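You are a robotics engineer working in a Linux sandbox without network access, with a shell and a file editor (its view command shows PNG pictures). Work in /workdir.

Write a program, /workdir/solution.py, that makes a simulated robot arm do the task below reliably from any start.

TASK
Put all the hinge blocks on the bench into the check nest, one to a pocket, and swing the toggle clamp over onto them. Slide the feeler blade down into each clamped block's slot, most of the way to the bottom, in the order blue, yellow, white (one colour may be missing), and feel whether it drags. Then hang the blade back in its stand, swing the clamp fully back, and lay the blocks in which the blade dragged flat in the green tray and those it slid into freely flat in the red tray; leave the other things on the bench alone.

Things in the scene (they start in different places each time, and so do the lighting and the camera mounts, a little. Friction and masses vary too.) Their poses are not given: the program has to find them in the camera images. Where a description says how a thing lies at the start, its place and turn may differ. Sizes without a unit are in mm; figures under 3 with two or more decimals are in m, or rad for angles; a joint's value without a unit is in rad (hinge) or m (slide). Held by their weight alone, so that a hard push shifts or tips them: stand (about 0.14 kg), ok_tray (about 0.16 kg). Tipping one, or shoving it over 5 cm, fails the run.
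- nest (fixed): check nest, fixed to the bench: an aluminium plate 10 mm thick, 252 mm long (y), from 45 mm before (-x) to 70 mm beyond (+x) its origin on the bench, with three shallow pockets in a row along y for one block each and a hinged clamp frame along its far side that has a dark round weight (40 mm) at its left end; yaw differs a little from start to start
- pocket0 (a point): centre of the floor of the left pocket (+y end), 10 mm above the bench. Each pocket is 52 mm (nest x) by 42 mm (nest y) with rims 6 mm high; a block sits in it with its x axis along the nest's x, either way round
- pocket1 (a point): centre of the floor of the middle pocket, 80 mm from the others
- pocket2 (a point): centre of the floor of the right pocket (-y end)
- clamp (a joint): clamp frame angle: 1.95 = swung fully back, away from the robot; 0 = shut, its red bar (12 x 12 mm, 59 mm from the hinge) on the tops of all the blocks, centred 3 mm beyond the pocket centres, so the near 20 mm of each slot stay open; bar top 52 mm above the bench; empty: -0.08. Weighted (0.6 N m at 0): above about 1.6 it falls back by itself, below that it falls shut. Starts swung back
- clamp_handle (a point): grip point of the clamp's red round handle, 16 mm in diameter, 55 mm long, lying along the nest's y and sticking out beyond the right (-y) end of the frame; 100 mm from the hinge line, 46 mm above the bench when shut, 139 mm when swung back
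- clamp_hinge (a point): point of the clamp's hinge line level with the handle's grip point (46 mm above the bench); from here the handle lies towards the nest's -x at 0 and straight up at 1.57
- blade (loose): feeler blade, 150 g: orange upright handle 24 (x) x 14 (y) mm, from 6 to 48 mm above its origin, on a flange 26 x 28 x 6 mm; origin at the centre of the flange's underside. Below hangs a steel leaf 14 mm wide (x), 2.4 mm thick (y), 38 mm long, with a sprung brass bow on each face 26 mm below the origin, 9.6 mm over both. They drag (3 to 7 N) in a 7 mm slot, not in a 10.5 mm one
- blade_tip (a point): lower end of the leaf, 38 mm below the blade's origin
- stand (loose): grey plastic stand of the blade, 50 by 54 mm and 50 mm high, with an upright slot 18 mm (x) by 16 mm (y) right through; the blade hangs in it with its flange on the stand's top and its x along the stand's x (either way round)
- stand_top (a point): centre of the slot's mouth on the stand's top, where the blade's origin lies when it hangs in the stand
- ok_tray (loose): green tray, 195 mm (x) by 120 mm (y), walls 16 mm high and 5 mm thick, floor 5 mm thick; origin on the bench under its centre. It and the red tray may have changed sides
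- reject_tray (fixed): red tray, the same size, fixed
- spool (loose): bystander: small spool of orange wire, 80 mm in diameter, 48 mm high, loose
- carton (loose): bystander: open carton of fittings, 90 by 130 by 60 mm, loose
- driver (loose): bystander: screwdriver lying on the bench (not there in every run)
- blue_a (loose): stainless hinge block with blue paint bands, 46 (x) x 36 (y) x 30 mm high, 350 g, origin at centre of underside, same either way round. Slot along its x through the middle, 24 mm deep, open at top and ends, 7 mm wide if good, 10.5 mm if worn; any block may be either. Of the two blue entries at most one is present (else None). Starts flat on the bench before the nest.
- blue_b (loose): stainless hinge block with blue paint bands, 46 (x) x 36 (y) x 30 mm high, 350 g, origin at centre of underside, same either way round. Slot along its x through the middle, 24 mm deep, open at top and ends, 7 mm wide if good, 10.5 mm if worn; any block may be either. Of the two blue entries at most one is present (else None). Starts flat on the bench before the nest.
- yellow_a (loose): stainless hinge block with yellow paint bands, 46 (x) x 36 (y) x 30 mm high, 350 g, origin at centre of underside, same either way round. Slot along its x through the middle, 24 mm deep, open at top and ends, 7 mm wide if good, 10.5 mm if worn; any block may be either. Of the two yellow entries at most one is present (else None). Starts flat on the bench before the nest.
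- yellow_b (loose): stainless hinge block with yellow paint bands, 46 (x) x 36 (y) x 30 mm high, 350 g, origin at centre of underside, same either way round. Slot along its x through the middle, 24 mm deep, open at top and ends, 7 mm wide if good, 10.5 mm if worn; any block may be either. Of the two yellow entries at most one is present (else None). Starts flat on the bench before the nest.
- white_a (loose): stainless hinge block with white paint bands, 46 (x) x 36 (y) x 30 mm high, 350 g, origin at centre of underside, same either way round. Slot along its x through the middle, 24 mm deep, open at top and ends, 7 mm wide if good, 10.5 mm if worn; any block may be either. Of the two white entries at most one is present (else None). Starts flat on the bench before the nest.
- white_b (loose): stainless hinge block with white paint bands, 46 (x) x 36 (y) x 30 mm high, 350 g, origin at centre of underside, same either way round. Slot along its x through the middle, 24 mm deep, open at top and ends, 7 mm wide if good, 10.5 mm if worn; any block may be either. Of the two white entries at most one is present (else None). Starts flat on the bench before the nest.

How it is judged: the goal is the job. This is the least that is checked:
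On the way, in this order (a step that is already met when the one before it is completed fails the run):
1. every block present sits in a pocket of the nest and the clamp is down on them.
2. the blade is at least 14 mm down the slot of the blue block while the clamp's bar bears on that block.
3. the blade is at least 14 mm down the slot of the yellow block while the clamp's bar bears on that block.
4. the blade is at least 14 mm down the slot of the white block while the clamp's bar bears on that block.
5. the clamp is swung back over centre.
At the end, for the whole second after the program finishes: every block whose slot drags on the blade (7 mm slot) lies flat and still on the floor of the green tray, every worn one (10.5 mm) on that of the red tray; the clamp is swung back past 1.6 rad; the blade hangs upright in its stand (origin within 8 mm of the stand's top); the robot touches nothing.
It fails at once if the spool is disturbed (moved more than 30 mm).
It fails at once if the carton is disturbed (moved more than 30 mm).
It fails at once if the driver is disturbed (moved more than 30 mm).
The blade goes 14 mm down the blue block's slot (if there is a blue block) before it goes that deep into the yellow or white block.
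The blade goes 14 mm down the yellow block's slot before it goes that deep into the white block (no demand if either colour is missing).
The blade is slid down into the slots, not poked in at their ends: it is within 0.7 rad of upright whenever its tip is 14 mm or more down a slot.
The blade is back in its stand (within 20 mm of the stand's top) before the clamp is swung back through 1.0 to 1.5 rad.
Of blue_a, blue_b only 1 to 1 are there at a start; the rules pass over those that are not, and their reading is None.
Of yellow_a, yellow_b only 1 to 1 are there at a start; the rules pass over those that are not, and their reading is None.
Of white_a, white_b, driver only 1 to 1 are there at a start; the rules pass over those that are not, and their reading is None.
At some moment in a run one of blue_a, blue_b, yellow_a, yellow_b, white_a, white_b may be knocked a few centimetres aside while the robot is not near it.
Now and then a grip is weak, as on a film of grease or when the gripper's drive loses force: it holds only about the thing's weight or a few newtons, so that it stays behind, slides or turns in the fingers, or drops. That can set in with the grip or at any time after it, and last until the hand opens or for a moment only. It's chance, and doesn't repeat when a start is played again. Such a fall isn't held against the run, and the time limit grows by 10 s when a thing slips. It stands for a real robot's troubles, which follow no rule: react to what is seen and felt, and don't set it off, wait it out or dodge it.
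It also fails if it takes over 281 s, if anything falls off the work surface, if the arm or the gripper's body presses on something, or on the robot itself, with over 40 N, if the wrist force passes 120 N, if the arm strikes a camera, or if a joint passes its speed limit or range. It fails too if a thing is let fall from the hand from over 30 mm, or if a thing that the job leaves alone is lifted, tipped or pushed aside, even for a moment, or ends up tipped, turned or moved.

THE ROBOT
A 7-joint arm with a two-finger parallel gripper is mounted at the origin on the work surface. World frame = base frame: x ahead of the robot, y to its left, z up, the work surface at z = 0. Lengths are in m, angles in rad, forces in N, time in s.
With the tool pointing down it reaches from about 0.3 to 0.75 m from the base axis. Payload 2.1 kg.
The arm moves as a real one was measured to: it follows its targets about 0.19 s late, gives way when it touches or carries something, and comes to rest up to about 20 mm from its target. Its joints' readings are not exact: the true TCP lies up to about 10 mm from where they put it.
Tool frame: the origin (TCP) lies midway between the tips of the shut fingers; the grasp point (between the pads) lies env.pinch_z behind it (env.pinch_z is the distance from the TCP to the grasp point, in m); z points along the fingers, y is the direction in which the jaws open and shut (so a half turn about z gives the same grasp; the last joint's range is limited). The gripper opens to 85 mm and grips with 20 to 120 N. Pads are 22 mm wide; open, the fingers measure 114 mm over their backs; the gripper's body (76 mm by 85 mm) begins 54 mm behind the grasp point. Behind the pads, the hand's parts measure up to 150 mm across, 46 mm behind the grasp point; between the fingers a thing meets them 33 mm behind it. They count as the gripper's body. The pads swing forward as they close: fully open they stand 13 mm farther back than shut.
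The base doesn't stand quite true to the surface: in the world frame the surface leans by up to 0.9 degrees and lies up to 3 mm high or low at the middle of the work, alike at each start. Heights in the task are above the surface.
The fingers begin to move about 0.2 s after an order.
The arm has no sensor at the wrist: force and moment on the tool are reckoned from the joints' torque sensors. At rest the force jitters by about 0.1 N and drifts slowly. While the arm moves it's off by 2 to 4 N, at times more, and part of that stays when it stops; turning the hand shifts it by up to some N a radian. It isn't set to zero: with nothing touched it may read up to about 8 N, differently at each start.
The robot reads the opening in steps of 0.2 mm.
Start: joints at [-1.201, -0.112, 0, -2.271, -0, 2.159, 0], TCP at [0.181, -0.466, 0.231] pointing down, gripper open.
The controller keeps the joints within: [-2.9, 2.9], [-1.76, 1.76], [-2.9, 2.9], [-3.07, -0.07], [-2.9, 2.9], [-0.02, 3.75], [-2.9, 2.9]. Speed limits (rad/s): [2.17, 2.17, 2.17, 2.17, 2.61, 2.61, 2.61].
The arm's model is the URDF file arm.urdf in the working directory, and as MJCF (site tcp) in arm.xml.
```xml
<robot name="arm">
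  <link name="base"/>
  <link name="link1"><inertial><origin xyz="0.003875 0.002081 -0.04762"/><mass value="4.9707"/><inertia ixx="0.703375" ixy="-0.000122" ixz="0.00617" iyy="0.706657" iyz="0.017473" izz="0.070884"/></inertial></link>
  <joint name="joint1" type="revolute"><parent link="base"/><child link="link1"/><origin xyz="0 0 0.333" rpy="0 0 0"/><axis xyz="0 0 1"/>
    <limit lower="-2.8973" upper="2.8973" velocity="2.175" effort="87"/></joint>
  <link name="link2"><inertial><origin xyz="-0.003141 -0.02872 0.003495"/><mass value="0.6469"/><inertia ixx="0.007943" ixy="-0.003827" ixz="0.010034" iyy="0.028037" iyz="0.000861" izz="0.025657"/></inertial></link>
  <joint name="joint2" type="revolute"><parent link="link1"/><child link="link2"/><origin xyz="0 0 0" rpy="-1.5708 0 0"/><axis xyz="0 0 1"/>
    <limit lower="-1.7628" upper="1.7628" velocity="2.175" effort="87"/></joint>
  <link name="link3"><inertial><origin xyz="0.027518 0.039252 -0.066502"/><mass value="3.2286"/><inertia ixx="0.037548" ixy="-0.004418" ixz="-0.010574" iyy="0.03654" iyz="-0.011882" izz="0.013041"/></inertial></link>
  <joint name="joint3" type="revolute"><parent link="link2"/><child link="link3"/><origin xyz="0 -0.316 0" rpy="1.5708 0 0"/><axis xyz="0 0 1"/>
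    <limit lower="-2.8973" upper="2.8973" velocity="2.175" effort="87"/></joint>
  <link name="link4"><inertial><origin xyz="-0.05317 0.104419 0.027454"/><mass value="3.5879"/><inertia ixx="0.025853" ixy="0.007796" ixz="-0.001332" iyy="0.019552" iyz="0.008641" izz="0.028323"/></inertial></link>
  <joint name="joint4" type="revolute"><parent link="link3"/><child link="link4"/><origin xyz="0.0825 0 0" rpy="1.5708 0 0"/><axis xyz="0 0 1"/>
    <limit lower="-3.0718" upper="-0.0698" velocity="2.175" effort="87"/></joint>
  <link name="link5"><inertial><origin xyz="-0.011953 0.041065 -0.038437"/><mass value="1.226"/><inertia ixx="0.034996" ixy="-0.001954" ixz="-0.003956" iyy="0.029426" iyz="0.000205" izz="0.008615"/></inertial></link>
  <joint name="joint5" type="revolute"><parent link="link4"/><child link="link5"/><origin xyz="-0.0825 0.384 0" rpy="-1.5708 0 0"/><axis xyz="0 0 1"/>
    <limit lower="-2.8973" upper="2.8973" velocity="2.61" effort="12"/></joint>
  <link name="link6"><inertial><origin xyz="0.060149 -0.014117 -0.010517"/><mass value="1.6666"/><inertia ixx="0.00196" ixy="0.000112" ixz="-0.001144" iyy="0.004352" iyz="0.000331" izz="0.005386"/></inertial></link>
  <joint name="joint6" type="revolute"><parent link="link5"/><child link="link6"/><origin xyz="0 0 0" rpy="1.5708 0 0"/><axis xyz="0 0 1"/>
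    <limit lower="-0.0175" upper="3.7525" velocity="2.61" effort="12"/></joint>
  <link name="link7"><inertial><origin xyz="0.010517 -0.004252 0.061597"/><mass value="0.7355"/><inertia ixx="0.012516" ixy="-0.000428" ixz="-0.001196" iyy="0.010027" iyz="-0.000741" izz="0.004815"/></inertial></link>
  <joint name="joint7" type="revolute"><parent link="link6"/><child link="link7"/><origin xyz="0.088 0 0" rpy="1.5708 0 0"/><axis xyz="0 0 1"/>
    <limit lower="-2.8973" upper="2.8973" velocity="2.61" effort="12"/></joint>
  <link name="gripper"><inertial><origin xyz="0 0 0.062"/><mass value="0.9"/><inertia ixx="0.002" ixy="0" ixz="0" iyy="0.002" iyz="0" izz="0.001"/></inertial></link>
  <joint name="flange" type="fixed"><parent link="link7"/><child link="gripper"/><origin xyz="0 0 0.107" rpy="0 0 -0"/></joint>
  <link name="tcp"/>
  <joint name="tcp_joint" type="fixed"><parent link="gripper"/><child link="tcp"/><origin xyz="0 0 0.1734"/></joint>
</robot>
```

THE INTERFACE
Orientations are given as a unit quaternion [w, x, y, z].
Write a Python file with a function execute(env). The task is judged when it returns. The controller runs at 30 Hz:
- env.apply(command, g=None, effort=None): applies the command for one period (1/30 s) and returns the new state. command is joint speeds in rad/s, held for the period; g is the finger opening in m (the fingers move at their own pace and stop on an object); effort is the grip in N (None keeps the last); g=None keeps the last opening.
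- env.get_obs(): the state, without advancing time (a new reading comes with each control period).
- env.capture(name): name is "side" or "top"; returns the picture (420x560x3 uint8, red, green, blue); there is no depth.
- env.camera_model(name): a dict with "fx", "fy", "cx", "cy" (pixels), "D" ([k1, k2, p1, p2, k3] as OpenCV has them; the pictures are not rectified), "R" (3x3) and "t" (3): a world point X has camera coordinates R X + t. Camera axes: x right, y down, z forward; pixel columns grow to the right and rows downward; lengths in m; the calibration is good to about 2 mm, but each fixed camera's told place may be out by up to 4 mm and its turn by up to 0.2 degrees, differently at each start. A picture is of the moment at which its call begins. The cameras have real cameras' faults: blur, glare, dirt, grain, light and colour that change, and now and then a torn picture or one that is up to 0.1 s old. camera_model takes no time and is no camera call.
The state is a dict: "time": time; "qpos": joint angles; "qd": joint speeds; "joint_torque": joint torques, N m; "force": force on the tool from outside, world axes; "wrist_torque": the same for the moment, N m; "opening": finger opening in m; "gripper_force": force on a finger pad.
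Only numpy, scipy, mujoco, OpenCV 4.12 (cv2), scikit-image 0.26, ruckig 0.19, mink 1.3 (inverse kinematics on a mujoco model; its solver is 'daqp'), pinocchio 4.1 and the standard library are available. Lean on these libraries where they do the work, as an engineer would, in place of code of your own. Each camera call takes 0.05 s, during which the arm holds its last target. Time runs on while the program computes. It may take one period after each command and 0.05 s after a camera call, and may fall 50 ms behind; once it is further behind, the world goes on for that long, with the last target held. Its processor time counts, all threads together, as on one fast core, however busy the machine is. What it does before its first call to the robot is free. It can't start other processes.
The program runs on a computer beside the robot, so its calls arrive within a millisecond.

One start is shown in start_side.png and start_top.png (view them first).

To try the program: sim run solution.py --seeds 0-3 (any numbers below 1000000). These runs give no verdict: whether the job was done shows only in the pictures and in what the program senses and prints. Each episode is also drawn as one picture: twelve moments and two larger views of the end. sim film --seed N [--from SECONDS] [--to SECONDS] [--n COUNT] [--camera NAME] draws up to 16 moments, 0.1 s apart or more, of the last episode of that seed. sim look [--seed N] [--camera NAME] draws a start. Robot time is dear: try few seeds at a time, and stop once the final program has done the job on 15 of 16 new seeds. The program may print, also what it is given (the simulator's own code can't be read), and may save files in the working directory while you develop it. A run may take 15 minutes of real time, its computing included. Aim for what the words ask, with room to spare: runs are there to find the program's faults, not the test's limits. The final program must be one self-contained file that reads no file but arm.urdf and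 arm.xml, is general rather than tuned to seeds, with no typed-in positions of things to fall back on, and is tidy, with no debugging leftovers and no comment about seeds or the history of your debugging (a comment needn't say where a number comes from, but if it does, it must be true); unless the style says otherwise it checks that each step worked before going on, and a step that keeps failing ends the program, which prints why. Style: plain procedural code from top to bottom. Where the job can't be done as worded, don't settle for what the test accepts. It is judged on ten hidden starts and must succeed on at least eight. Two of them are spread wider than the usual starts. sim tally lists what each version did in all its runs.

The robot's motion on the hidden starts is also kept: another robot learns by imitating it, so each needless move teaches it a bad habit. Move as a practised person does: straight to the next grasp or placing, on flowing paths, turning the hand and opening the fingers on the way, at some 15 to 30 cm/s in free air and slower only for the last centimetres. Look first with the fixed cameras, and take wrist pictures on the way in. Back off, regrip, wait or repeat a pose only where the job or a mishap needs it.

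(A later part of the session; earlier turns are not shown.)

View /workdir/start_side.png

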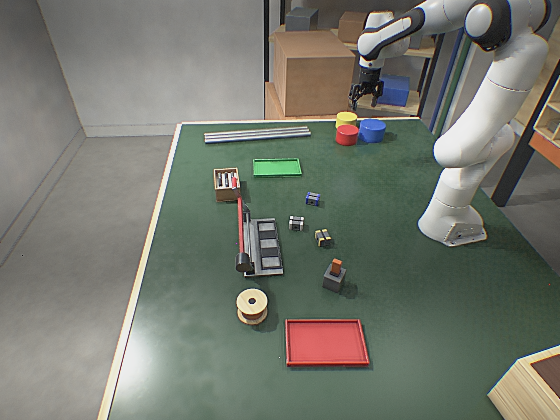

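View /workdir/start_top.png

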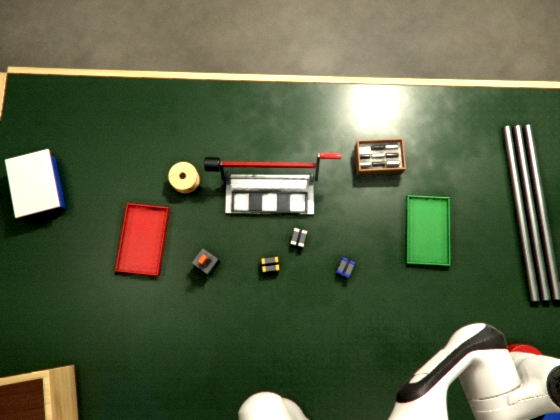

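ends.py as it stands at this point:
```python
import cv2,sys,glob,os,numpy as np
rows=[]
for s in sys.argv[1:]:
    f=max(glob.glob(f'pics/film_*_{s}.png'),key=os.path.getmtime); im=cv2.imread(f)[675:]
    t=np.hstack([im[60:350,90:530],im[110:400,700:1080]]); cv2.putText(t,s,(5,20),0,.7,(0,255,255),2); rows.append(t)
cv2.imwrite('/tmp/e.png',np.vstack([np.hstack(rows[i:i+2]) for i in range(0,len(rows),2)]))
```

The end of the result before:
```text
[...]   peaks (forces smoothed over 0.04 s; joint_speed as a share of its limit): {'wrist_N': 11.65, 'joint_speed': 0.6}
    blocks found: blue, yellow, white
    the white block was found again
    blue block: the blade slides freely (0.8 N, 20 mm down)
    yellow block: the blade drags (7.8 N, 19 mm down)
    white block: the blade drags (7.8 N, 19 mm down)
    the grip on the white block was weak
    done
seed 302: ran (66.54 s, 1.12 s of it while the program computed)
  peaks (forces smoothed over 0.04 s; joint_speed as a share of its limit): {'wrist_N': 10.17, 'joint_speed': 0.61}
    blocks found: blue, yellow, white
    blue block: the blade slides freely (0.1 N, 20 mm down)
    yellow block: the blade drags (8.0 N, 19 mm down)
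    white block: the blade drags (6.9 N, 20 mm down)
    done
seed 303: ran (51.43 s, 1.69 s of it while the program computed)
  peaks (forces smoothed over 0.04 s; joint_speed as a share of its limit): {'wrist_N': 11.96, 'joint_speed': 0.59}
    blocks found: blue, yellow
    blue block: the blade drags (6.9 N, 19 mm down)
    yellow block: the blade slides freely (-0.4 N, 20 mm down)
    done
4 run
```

```bash
cd /workdir; sim run solution.py --seeds 304-307 | grep -v 'printed:\|drawn'; python3 ends.py 300 301 302 303 304 305 306 307
```

View /tmp/e.png

```text
seed 304: ran (70.07 s, 1.27 s of it while the program computed)
  peaks (forces smoothed over 0.04 s; joint_speed as a share of its limit): {'wrist_N': 10.41, 'joint_speed': 0.68}
    blocks found: blue, yellow, white
    the blue block slipped out of the fingers
    the blue block was found again
    blue block: the blade slides freely (0.0 N, 19 mm down)
    yellow block: the blade drags (6.6 N, 19 mm down)
    white block: the blade slides freely (-0.5 N, 19 mm down)
    done
seed 305: ran (64.95 s, 1.83 s of it while the program computed)
  peaks (forces smoothed over 0.04 s; joint_speed as a share of its limit): {'wrist_N': 10.98, 'joint_speed': 0.58}
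    blocks found: blue, yellow, white
    blue block: the blade slides freely (2.0 N, 21 mm down)
    yellow block: the blade drags (8.2 N, 19 mm down)
    white block: the blade drags (6.9 N, 20 mm down)
    done
seed 306: ran (67.34 s, 1.48 s of it while the program computed)
  peaks (forces smoothed over 0.04 s; joint_speed as a share of its limit): {'wrist_N': 12.45, 'joint_speed': 0.59}
    blocks found: blue, yellow, white
    the blue block was found again
    blue block: the blade slides freely (-0.4 N, 19 mm down)
    yellow block: the blade drags (9.1 N, 20 mm down)
    white block: the blade slides freely (0.4 N, 20 mm down)
    done
seed 307: ran (53.79 s, 1.84 s of it while the program computed)
  peaks (forces smoothed over 0.04 s; joint_speed as a share of its limit): {'wrist_N': 10.17, 'joint_speed': 0.6}
    blocks found: blue, yellow
    blue block: the blade drags (7.2 N, 19 mm down)
    yellow block: the blade drags (8.3 N, 19 mm down)
    the grip on the yellow block was weak
    done
4 run
```

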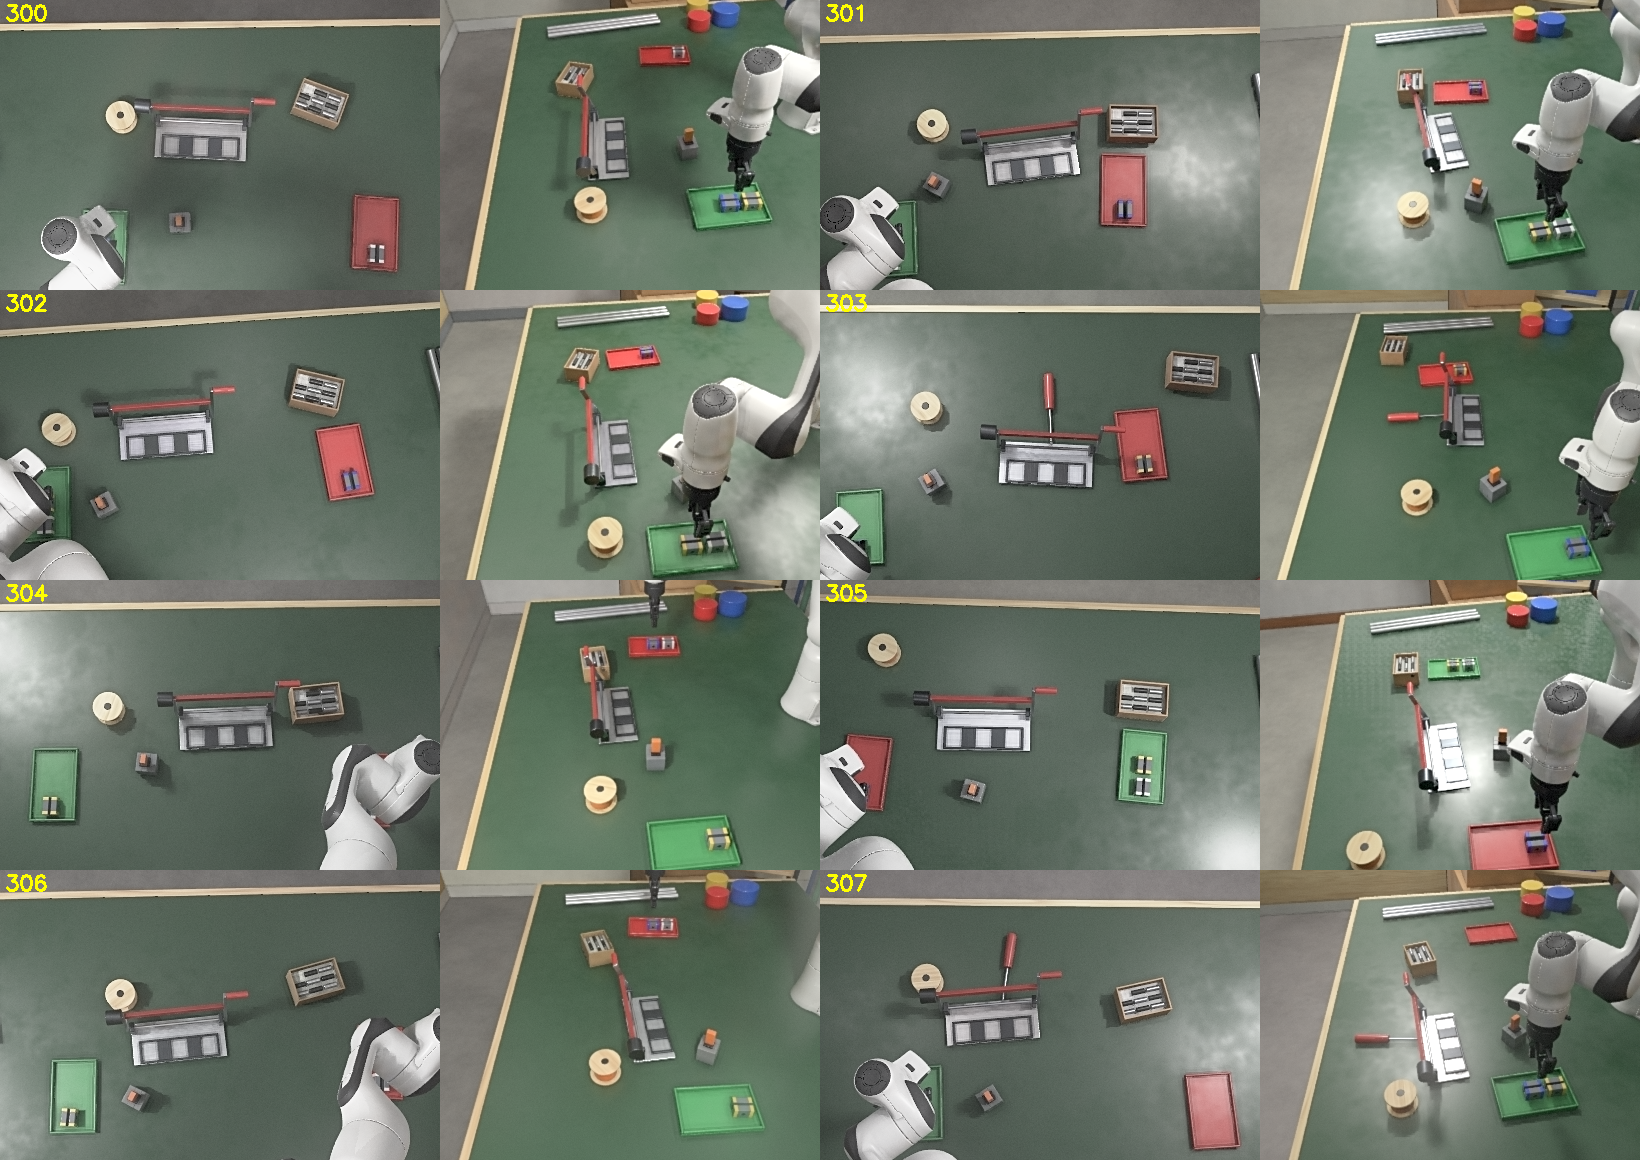

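```bash
cd /workdir; sim run solution.py --seeds 308-311 | grep -v 'printed:\|drawn'; sim run solution.py --seeds 312-315 | grep -v 'printed:\|drawn'; python3 ends.py 308 309 310 311 312 313 314 315
```

View /tmp/e.png

```text
seed 308: ran (66.62 s, 1.22 s of it while the program computed)
  peaks (forces smoothed over 0.04 s; joint_speed as a share of its limit): {'wrist_N': 10.44, 'joint_speed': 0.58}
    blocks found: blue, yellow, white
    blue block: the blade slides freely (1.4 N, 21 mm down)
    yellow block: the blade drags (7.3 N, 19 mm down)
    white block: the blade drags (9.0 N, 19 mm down)
    done
seed 309: ran (64.37 s, 1.28 s of it while the program computed)
  peaks (forces smoothed over 0.04 s; joint_speed as a share of its limit): {'wrist_N': 15.45, 'joint_speed': 0.54}
    blocks found: blue, yellow, white
    taking a fresh grip on the blade
    blue block: the blade drags (7.9 N, 20 mm down)
    yellow block: the blade drags (9.2 N, 19 mm down)
    white block: the blade drags (7.9 N, 19 mm down)
    done
seed 310: ran (77.09 s, 2.01 s of it while the program computed)
  peaks (forces smoothed over 0.04 s; joint_speed as a share of its limit): {'wrist_N': 19.22, 'joint_speed': 0.59}
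    blocks found: blue, yellow, white
    blue block: the blade slides freely (1.0 N, 20 mm down)
    yellow block: the blade slides freely (0.3 N, 20 mm down)
    taking a fresh grip on the blade
    white block: the blade slides freely (0.6 N, 22 mm down)
    the grip on the yellow block was weak
    the grip on the yellow block was weak
    done
seed 311: ran (65.32 s, 1.15 s of it while the program computed)
  peaks (forces smoothed over 0.04 s; joint_speed as a share of its limit): {'wrist_N': 19.72, 'joint_speed': 0.61}
    blocks found: blue, yellow, white
    taking a fresh grip on the blade
    blue block: the blade slides freely (0.9 N, 21 mm down)
    yellow block: the blade slides freely (1.0 N, 21 mm down)
    white block: the blade drags (8.7 N, 20 mm down)
    done
4 run
seed 312: ran (65.41 s, 1.06 s of it while the program computed)
  peaks (forces smoothed over 0.04 s; joint_speed as a share of its limit): {'wrist_N': 11.92, 'joint_speed': 0.58}
    blocks found: blue, yellow, white
    blue block: the blade drags (7.6 N, 20 mm down)
    yellow block: the blade drags (9.2 N, 19 mm down)
    white block: the blade drags (8.5 N, 20 mm down)
    done
seed 313: ran (51.95 s, 1.98 s of it while the program computed)
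  peaks (forces smoothed over 0.04 s; joint_speed as a share of its limit): {'wrist_N': 9.79, 'joint_speed': 0.49}
    blocks found: blue, yellow
    blue block: the blade drags (5.8 N, 20 mm down)
    yellow block: the blade slides freely (1.2 N, 21 mm down)
    done
seed 314: ran (63.44 s, 1.01 s of it while the program computed)
  peaks (forces smoothed over 0.04 s; joint_speed as a share of its limit): {'wrist_N': 9.95, 'joint_speed': 0.57}
    blocks found: blue, yellow, white
    blue block: the blade slides freely (1.4 N, 20 mm down)
    yellow block: the blade slides freely (-0.9 N, 19 mm down)
    white block: the blade slides freely (1.4 N, 20 mm down)
    done
seed 315: ran (71.34 s, 1.59 s of it while the program computed)
  peaks (forces smoothed over 0.04 s; joint_speed as a share of its limit): {'wrist_N': 10.62, 'joint_speed': 0.61}
    blocks found: blue, yellow, white
    the white block slipped out of the fingers
    the white block was found again
    blue block: the blade slides freely (1.3 N, 20 mm down)
    yellow block: the blade drags (8.6 N, 19 mm down)
    white block: the blade slides freely (0.4 N, 20 mm down)
    the yellow block was found again
    done
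4 run
```

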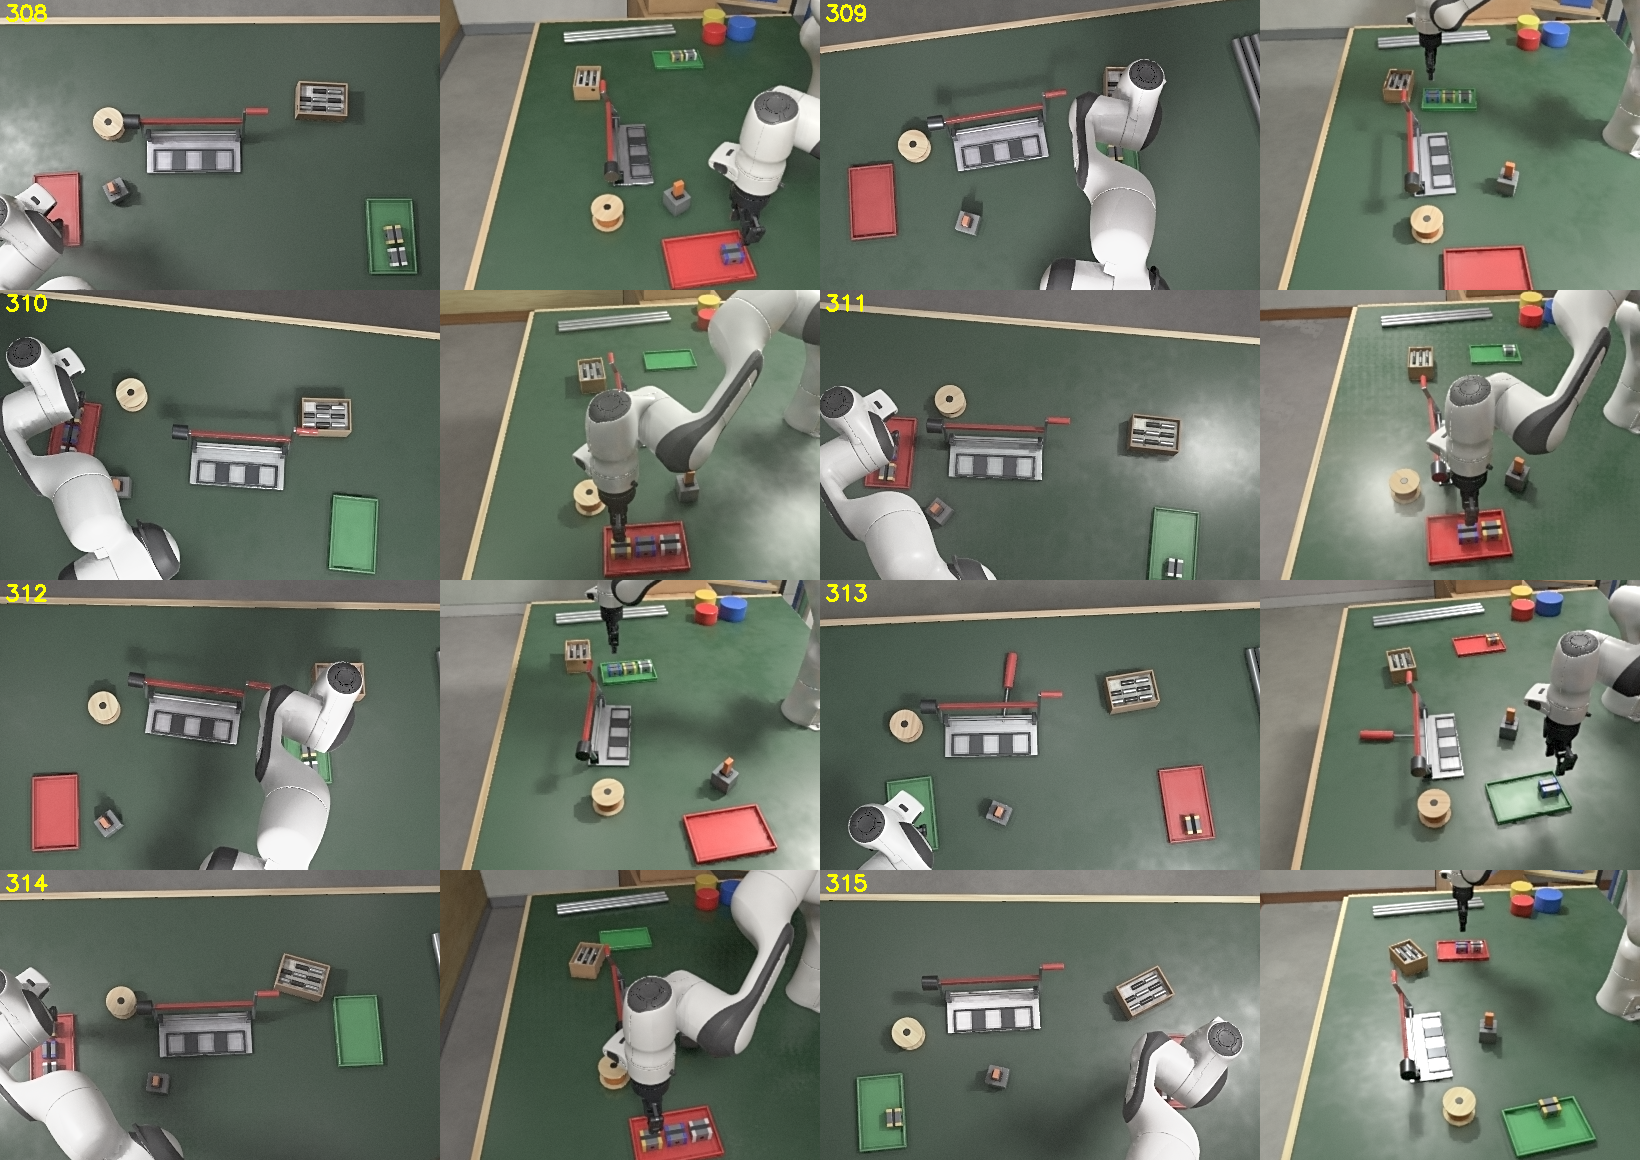

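```bash
cd /workdir; python3 - <<'E'
import cv2,glob,os,numpy as np
T=[]
for s in range(300,316):
    im=cv2.imread(max(glob.glob(f'pics/film_*_{s}.png'),key=os.path.getmtime))
    a=im[:225,:300]; b=im[450:675,900:1200]
    d=np.abs(a.astype(int)-b).max(2).clip(0,80)*3
    t=cv2.addWeighted(a,.5,cv2.merge([np.uint8(d*0),np.uint8(d*0),np.uint8(d)]),.8,0)[60:200,70:210]
    t=cv2.resize(t,None,fx=2,fy=2); cv2.putText(t,str(s),(3,15),0,.5,(0,255,255),1); T.append(t)
im=cv2.imread(max(glob.glob('pics/film_*_315.png'),key=os.path.getmtime))
T+=[cv2.resize(im[675+290:675+400,600+320:600+430],(280,280),interpolation=cv2.INTER_CUBIC),cv2.resize(im[675+255:675+355,105:205],(280,280),interpolation=cv2.INTER_CUBIC)]
cv2.imwrite('/tmp/e.png',np.vstack([np.hstack(T[i:i+6]) for i in (0,6,12)]))
E
sim film --seed 304 --from 4 --to 16 --n 16 --camera side; cp $(ls -t pics/part* | head -1) /tmp/b.png; sim tally | tail -12
```

View /tmp/e.png

View /tmp/b.png

```text
picture: /workdir/pics/part_8_304.png
version 48, dev_12.py: 1 runs, on seeds 12; peak wrist force 13 N, highest fall 37 mm, largest shift of a thing to be left alone 0 mm
version 49, solution.py: 4 runs, on seeds 100-103; peak wrist force 23 N, highest fall 0 mm, largest shift of a thing to be left alone 0 mm
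version 50, dev_103.py: 1 runs, on seeds 103; peak wrist force 26 N, highest fall 0 mm, largest shift of a thing to be left alone 0 mm
version 51, dev_103.py: 1 runs, on seeds 103; peak wrist force 12 N, highest fall 0 mm, largest shift of a thing to be left alone 0 mm
version 52, solution.py: 16 runs, on seeds 200-215; peak wrist force 22 N, highest fall 0 mm, largest shift of a thing to be left alone 0 mm
version 53, dev_39.py: 1 runs, on seeds 39; peak wrist force 20 N, highest fall 0 mm, largest shift of a thing to be left alone 0 mm
version 54, dev_56.py: 1 runs, on seeds 56; peak wrist force 11 N, highest fall 0 mm, largest shift of a thing to be left alone 0 mm
version 55, dev_78.py: 1 runs, on seeds 78; peak wrist force 12 N, highest fall 0 mm, largest shift of a thing to be left alone 0 mm
version 56, dev_52.py: 1 runs, on seeds 52; peak wrist force 12 N, highest fall 0 mm, largest shift of a thing to be left alone 0 mm
version 57, dev_48.py: 1 runs, on seeds 48; peak wrist force 20 N, highest fall 0 mm, largest shift of a thing to be left alone 0 mm
version 58, solution.py: 2 runs, on seeds 28,38; peak wrist force 10 N, highest fall 0 mm, largest shift of a thing to be left alone 0 mm
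version 59, solution.py as it stands: 16 runs, on seeds 300-315; peak wrist force 20 N, highest fall 0 mm, largest shift of a thing to be left alone 0 mm
```

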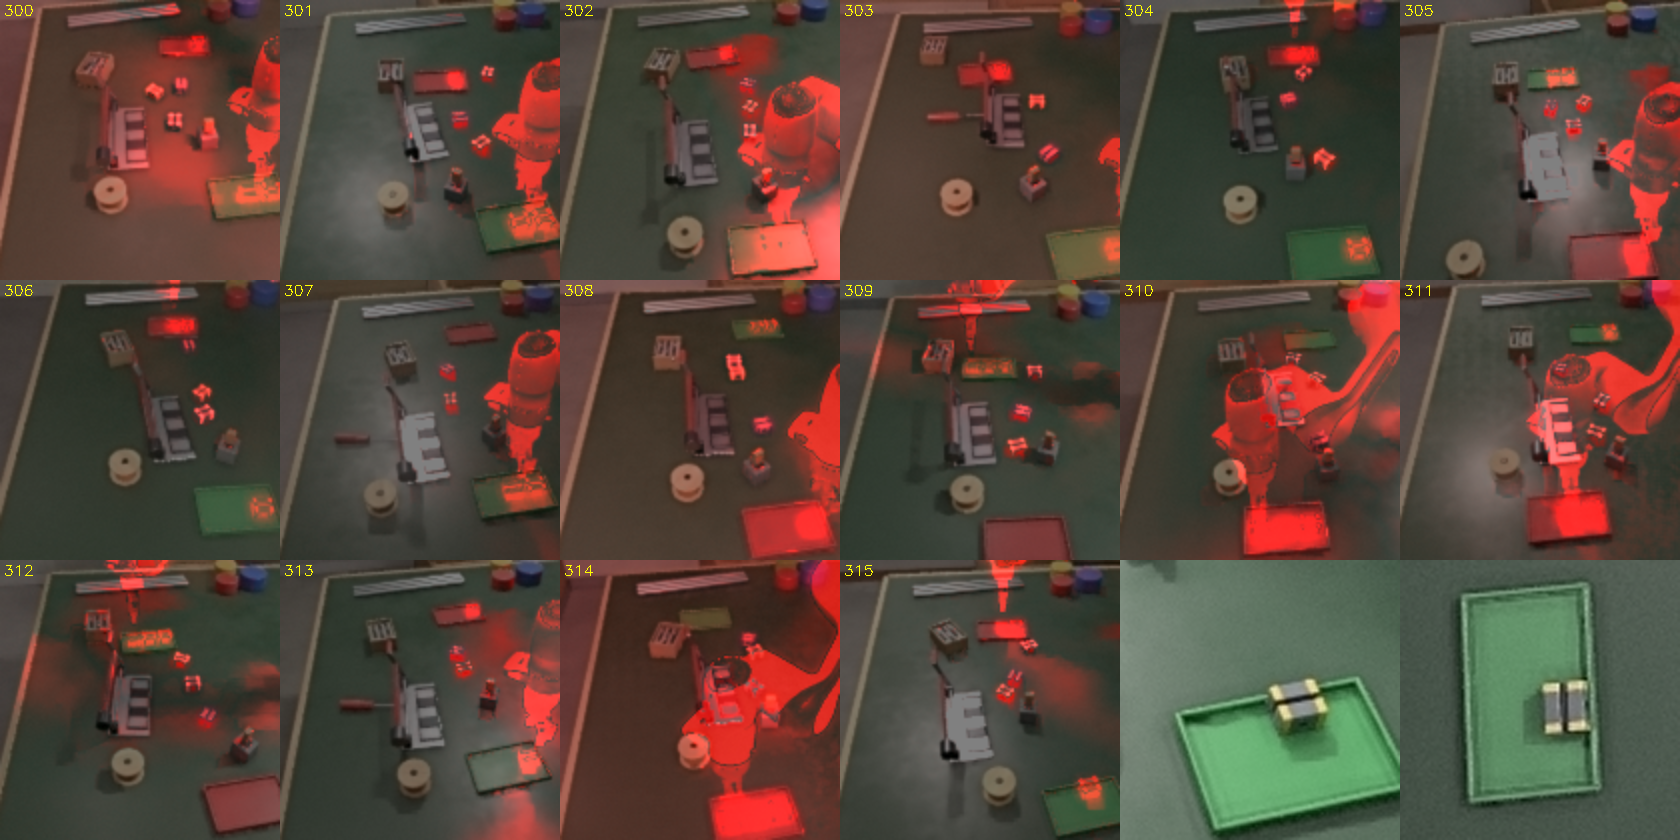

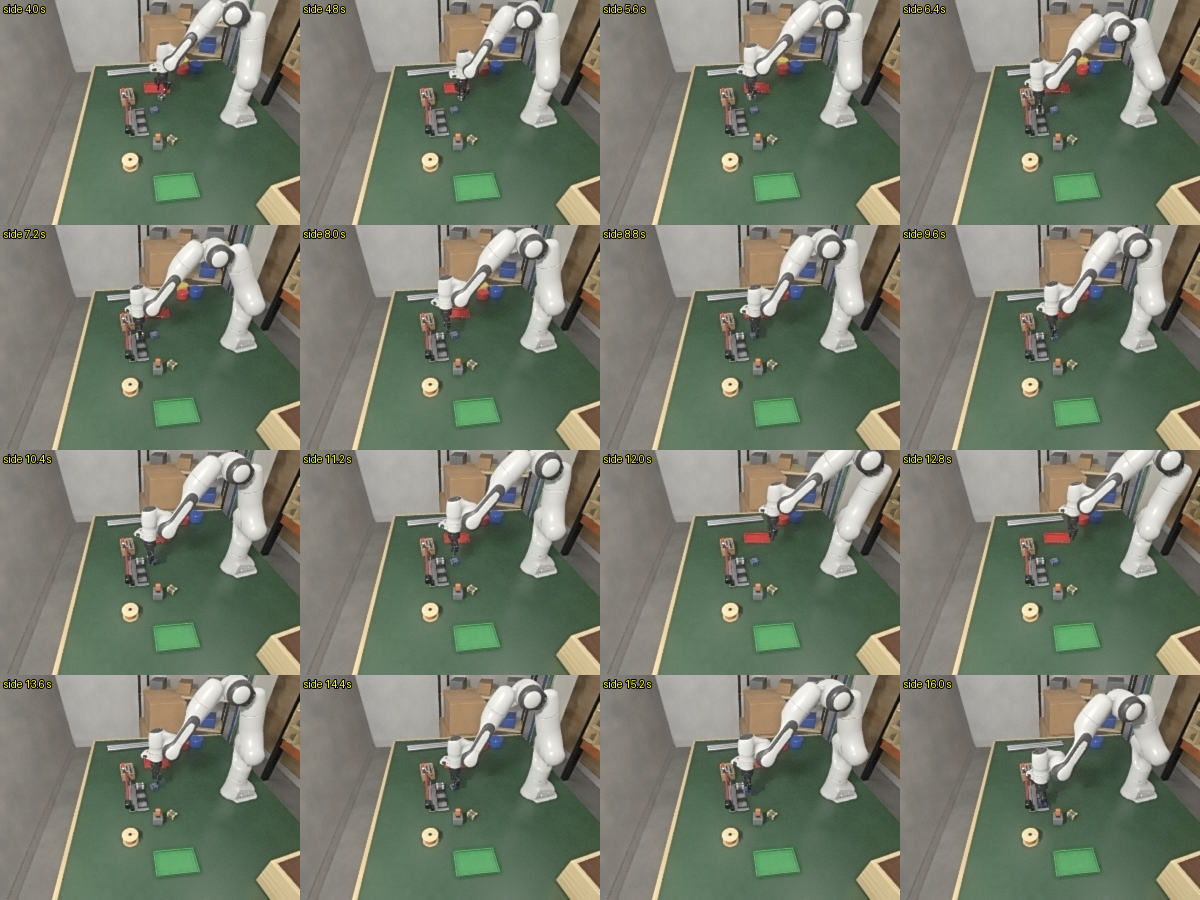

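```bash
cd /workdir; sim tally | cut -c1-190 | grep -v 'highest fall 0 mm, largest shift of a thing to be left alone 0 mm'; sim tally | head -3; grep -n 'open(\|^import\|^from\|from_xml' solution.py; wc -l solution.py; head -8 solution.py
```

```text
versions 1-47: 128 runs
version 48, dev_12.py: 1 runs, on seeds 12; peak wrist force 13 N, highest fall 37 mm, largest shift of a thing to be left alone 0 mm
versions 1-47: 128 runs
version 48, dev_12.py: 1 runs, on seeds 12; peak wrist force 13 N, highest fall 37 mm, largest shift of a thing to be left alone 0 mm
version 49, solution.py: 4 runs, on seeds 100-103; peak wrist force 23 N, highest fall 0 mm, largest shift of a thing to be left alone 0 mm
10:from types import SimpleNamespace
12:import cv2
13:import mujoco
14:import numpy as np
15:import ruckig
16:from scipy.ndimage import map_coordinates
17:from scipy.optimize import least_squares
18:from scipy.spatial.transform import Rotation
77:ARM = mujoco.MjModel.from_xml_path("arm.xml")
1653 solution.py
"""Check hinge blocks with a feeler blade in a clamped nest, then sort them into two trays.

Things are found by matching small 3-D models to the pictures. The errors of the two cameras are
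removed by sighting the dark cap on the robot's wrist. Seating and drag are judged by touch.

Everything is in the bench frame (z = 0 on the bench), in m and rad; models are written in mm.
A thing's place is (x, y, z, yaw); a pose of the hand is (x, y, z, yaw, pitch, roll) of the TCP.
A step that goes wrong raises RuntimeError and is tried again a few times.
```

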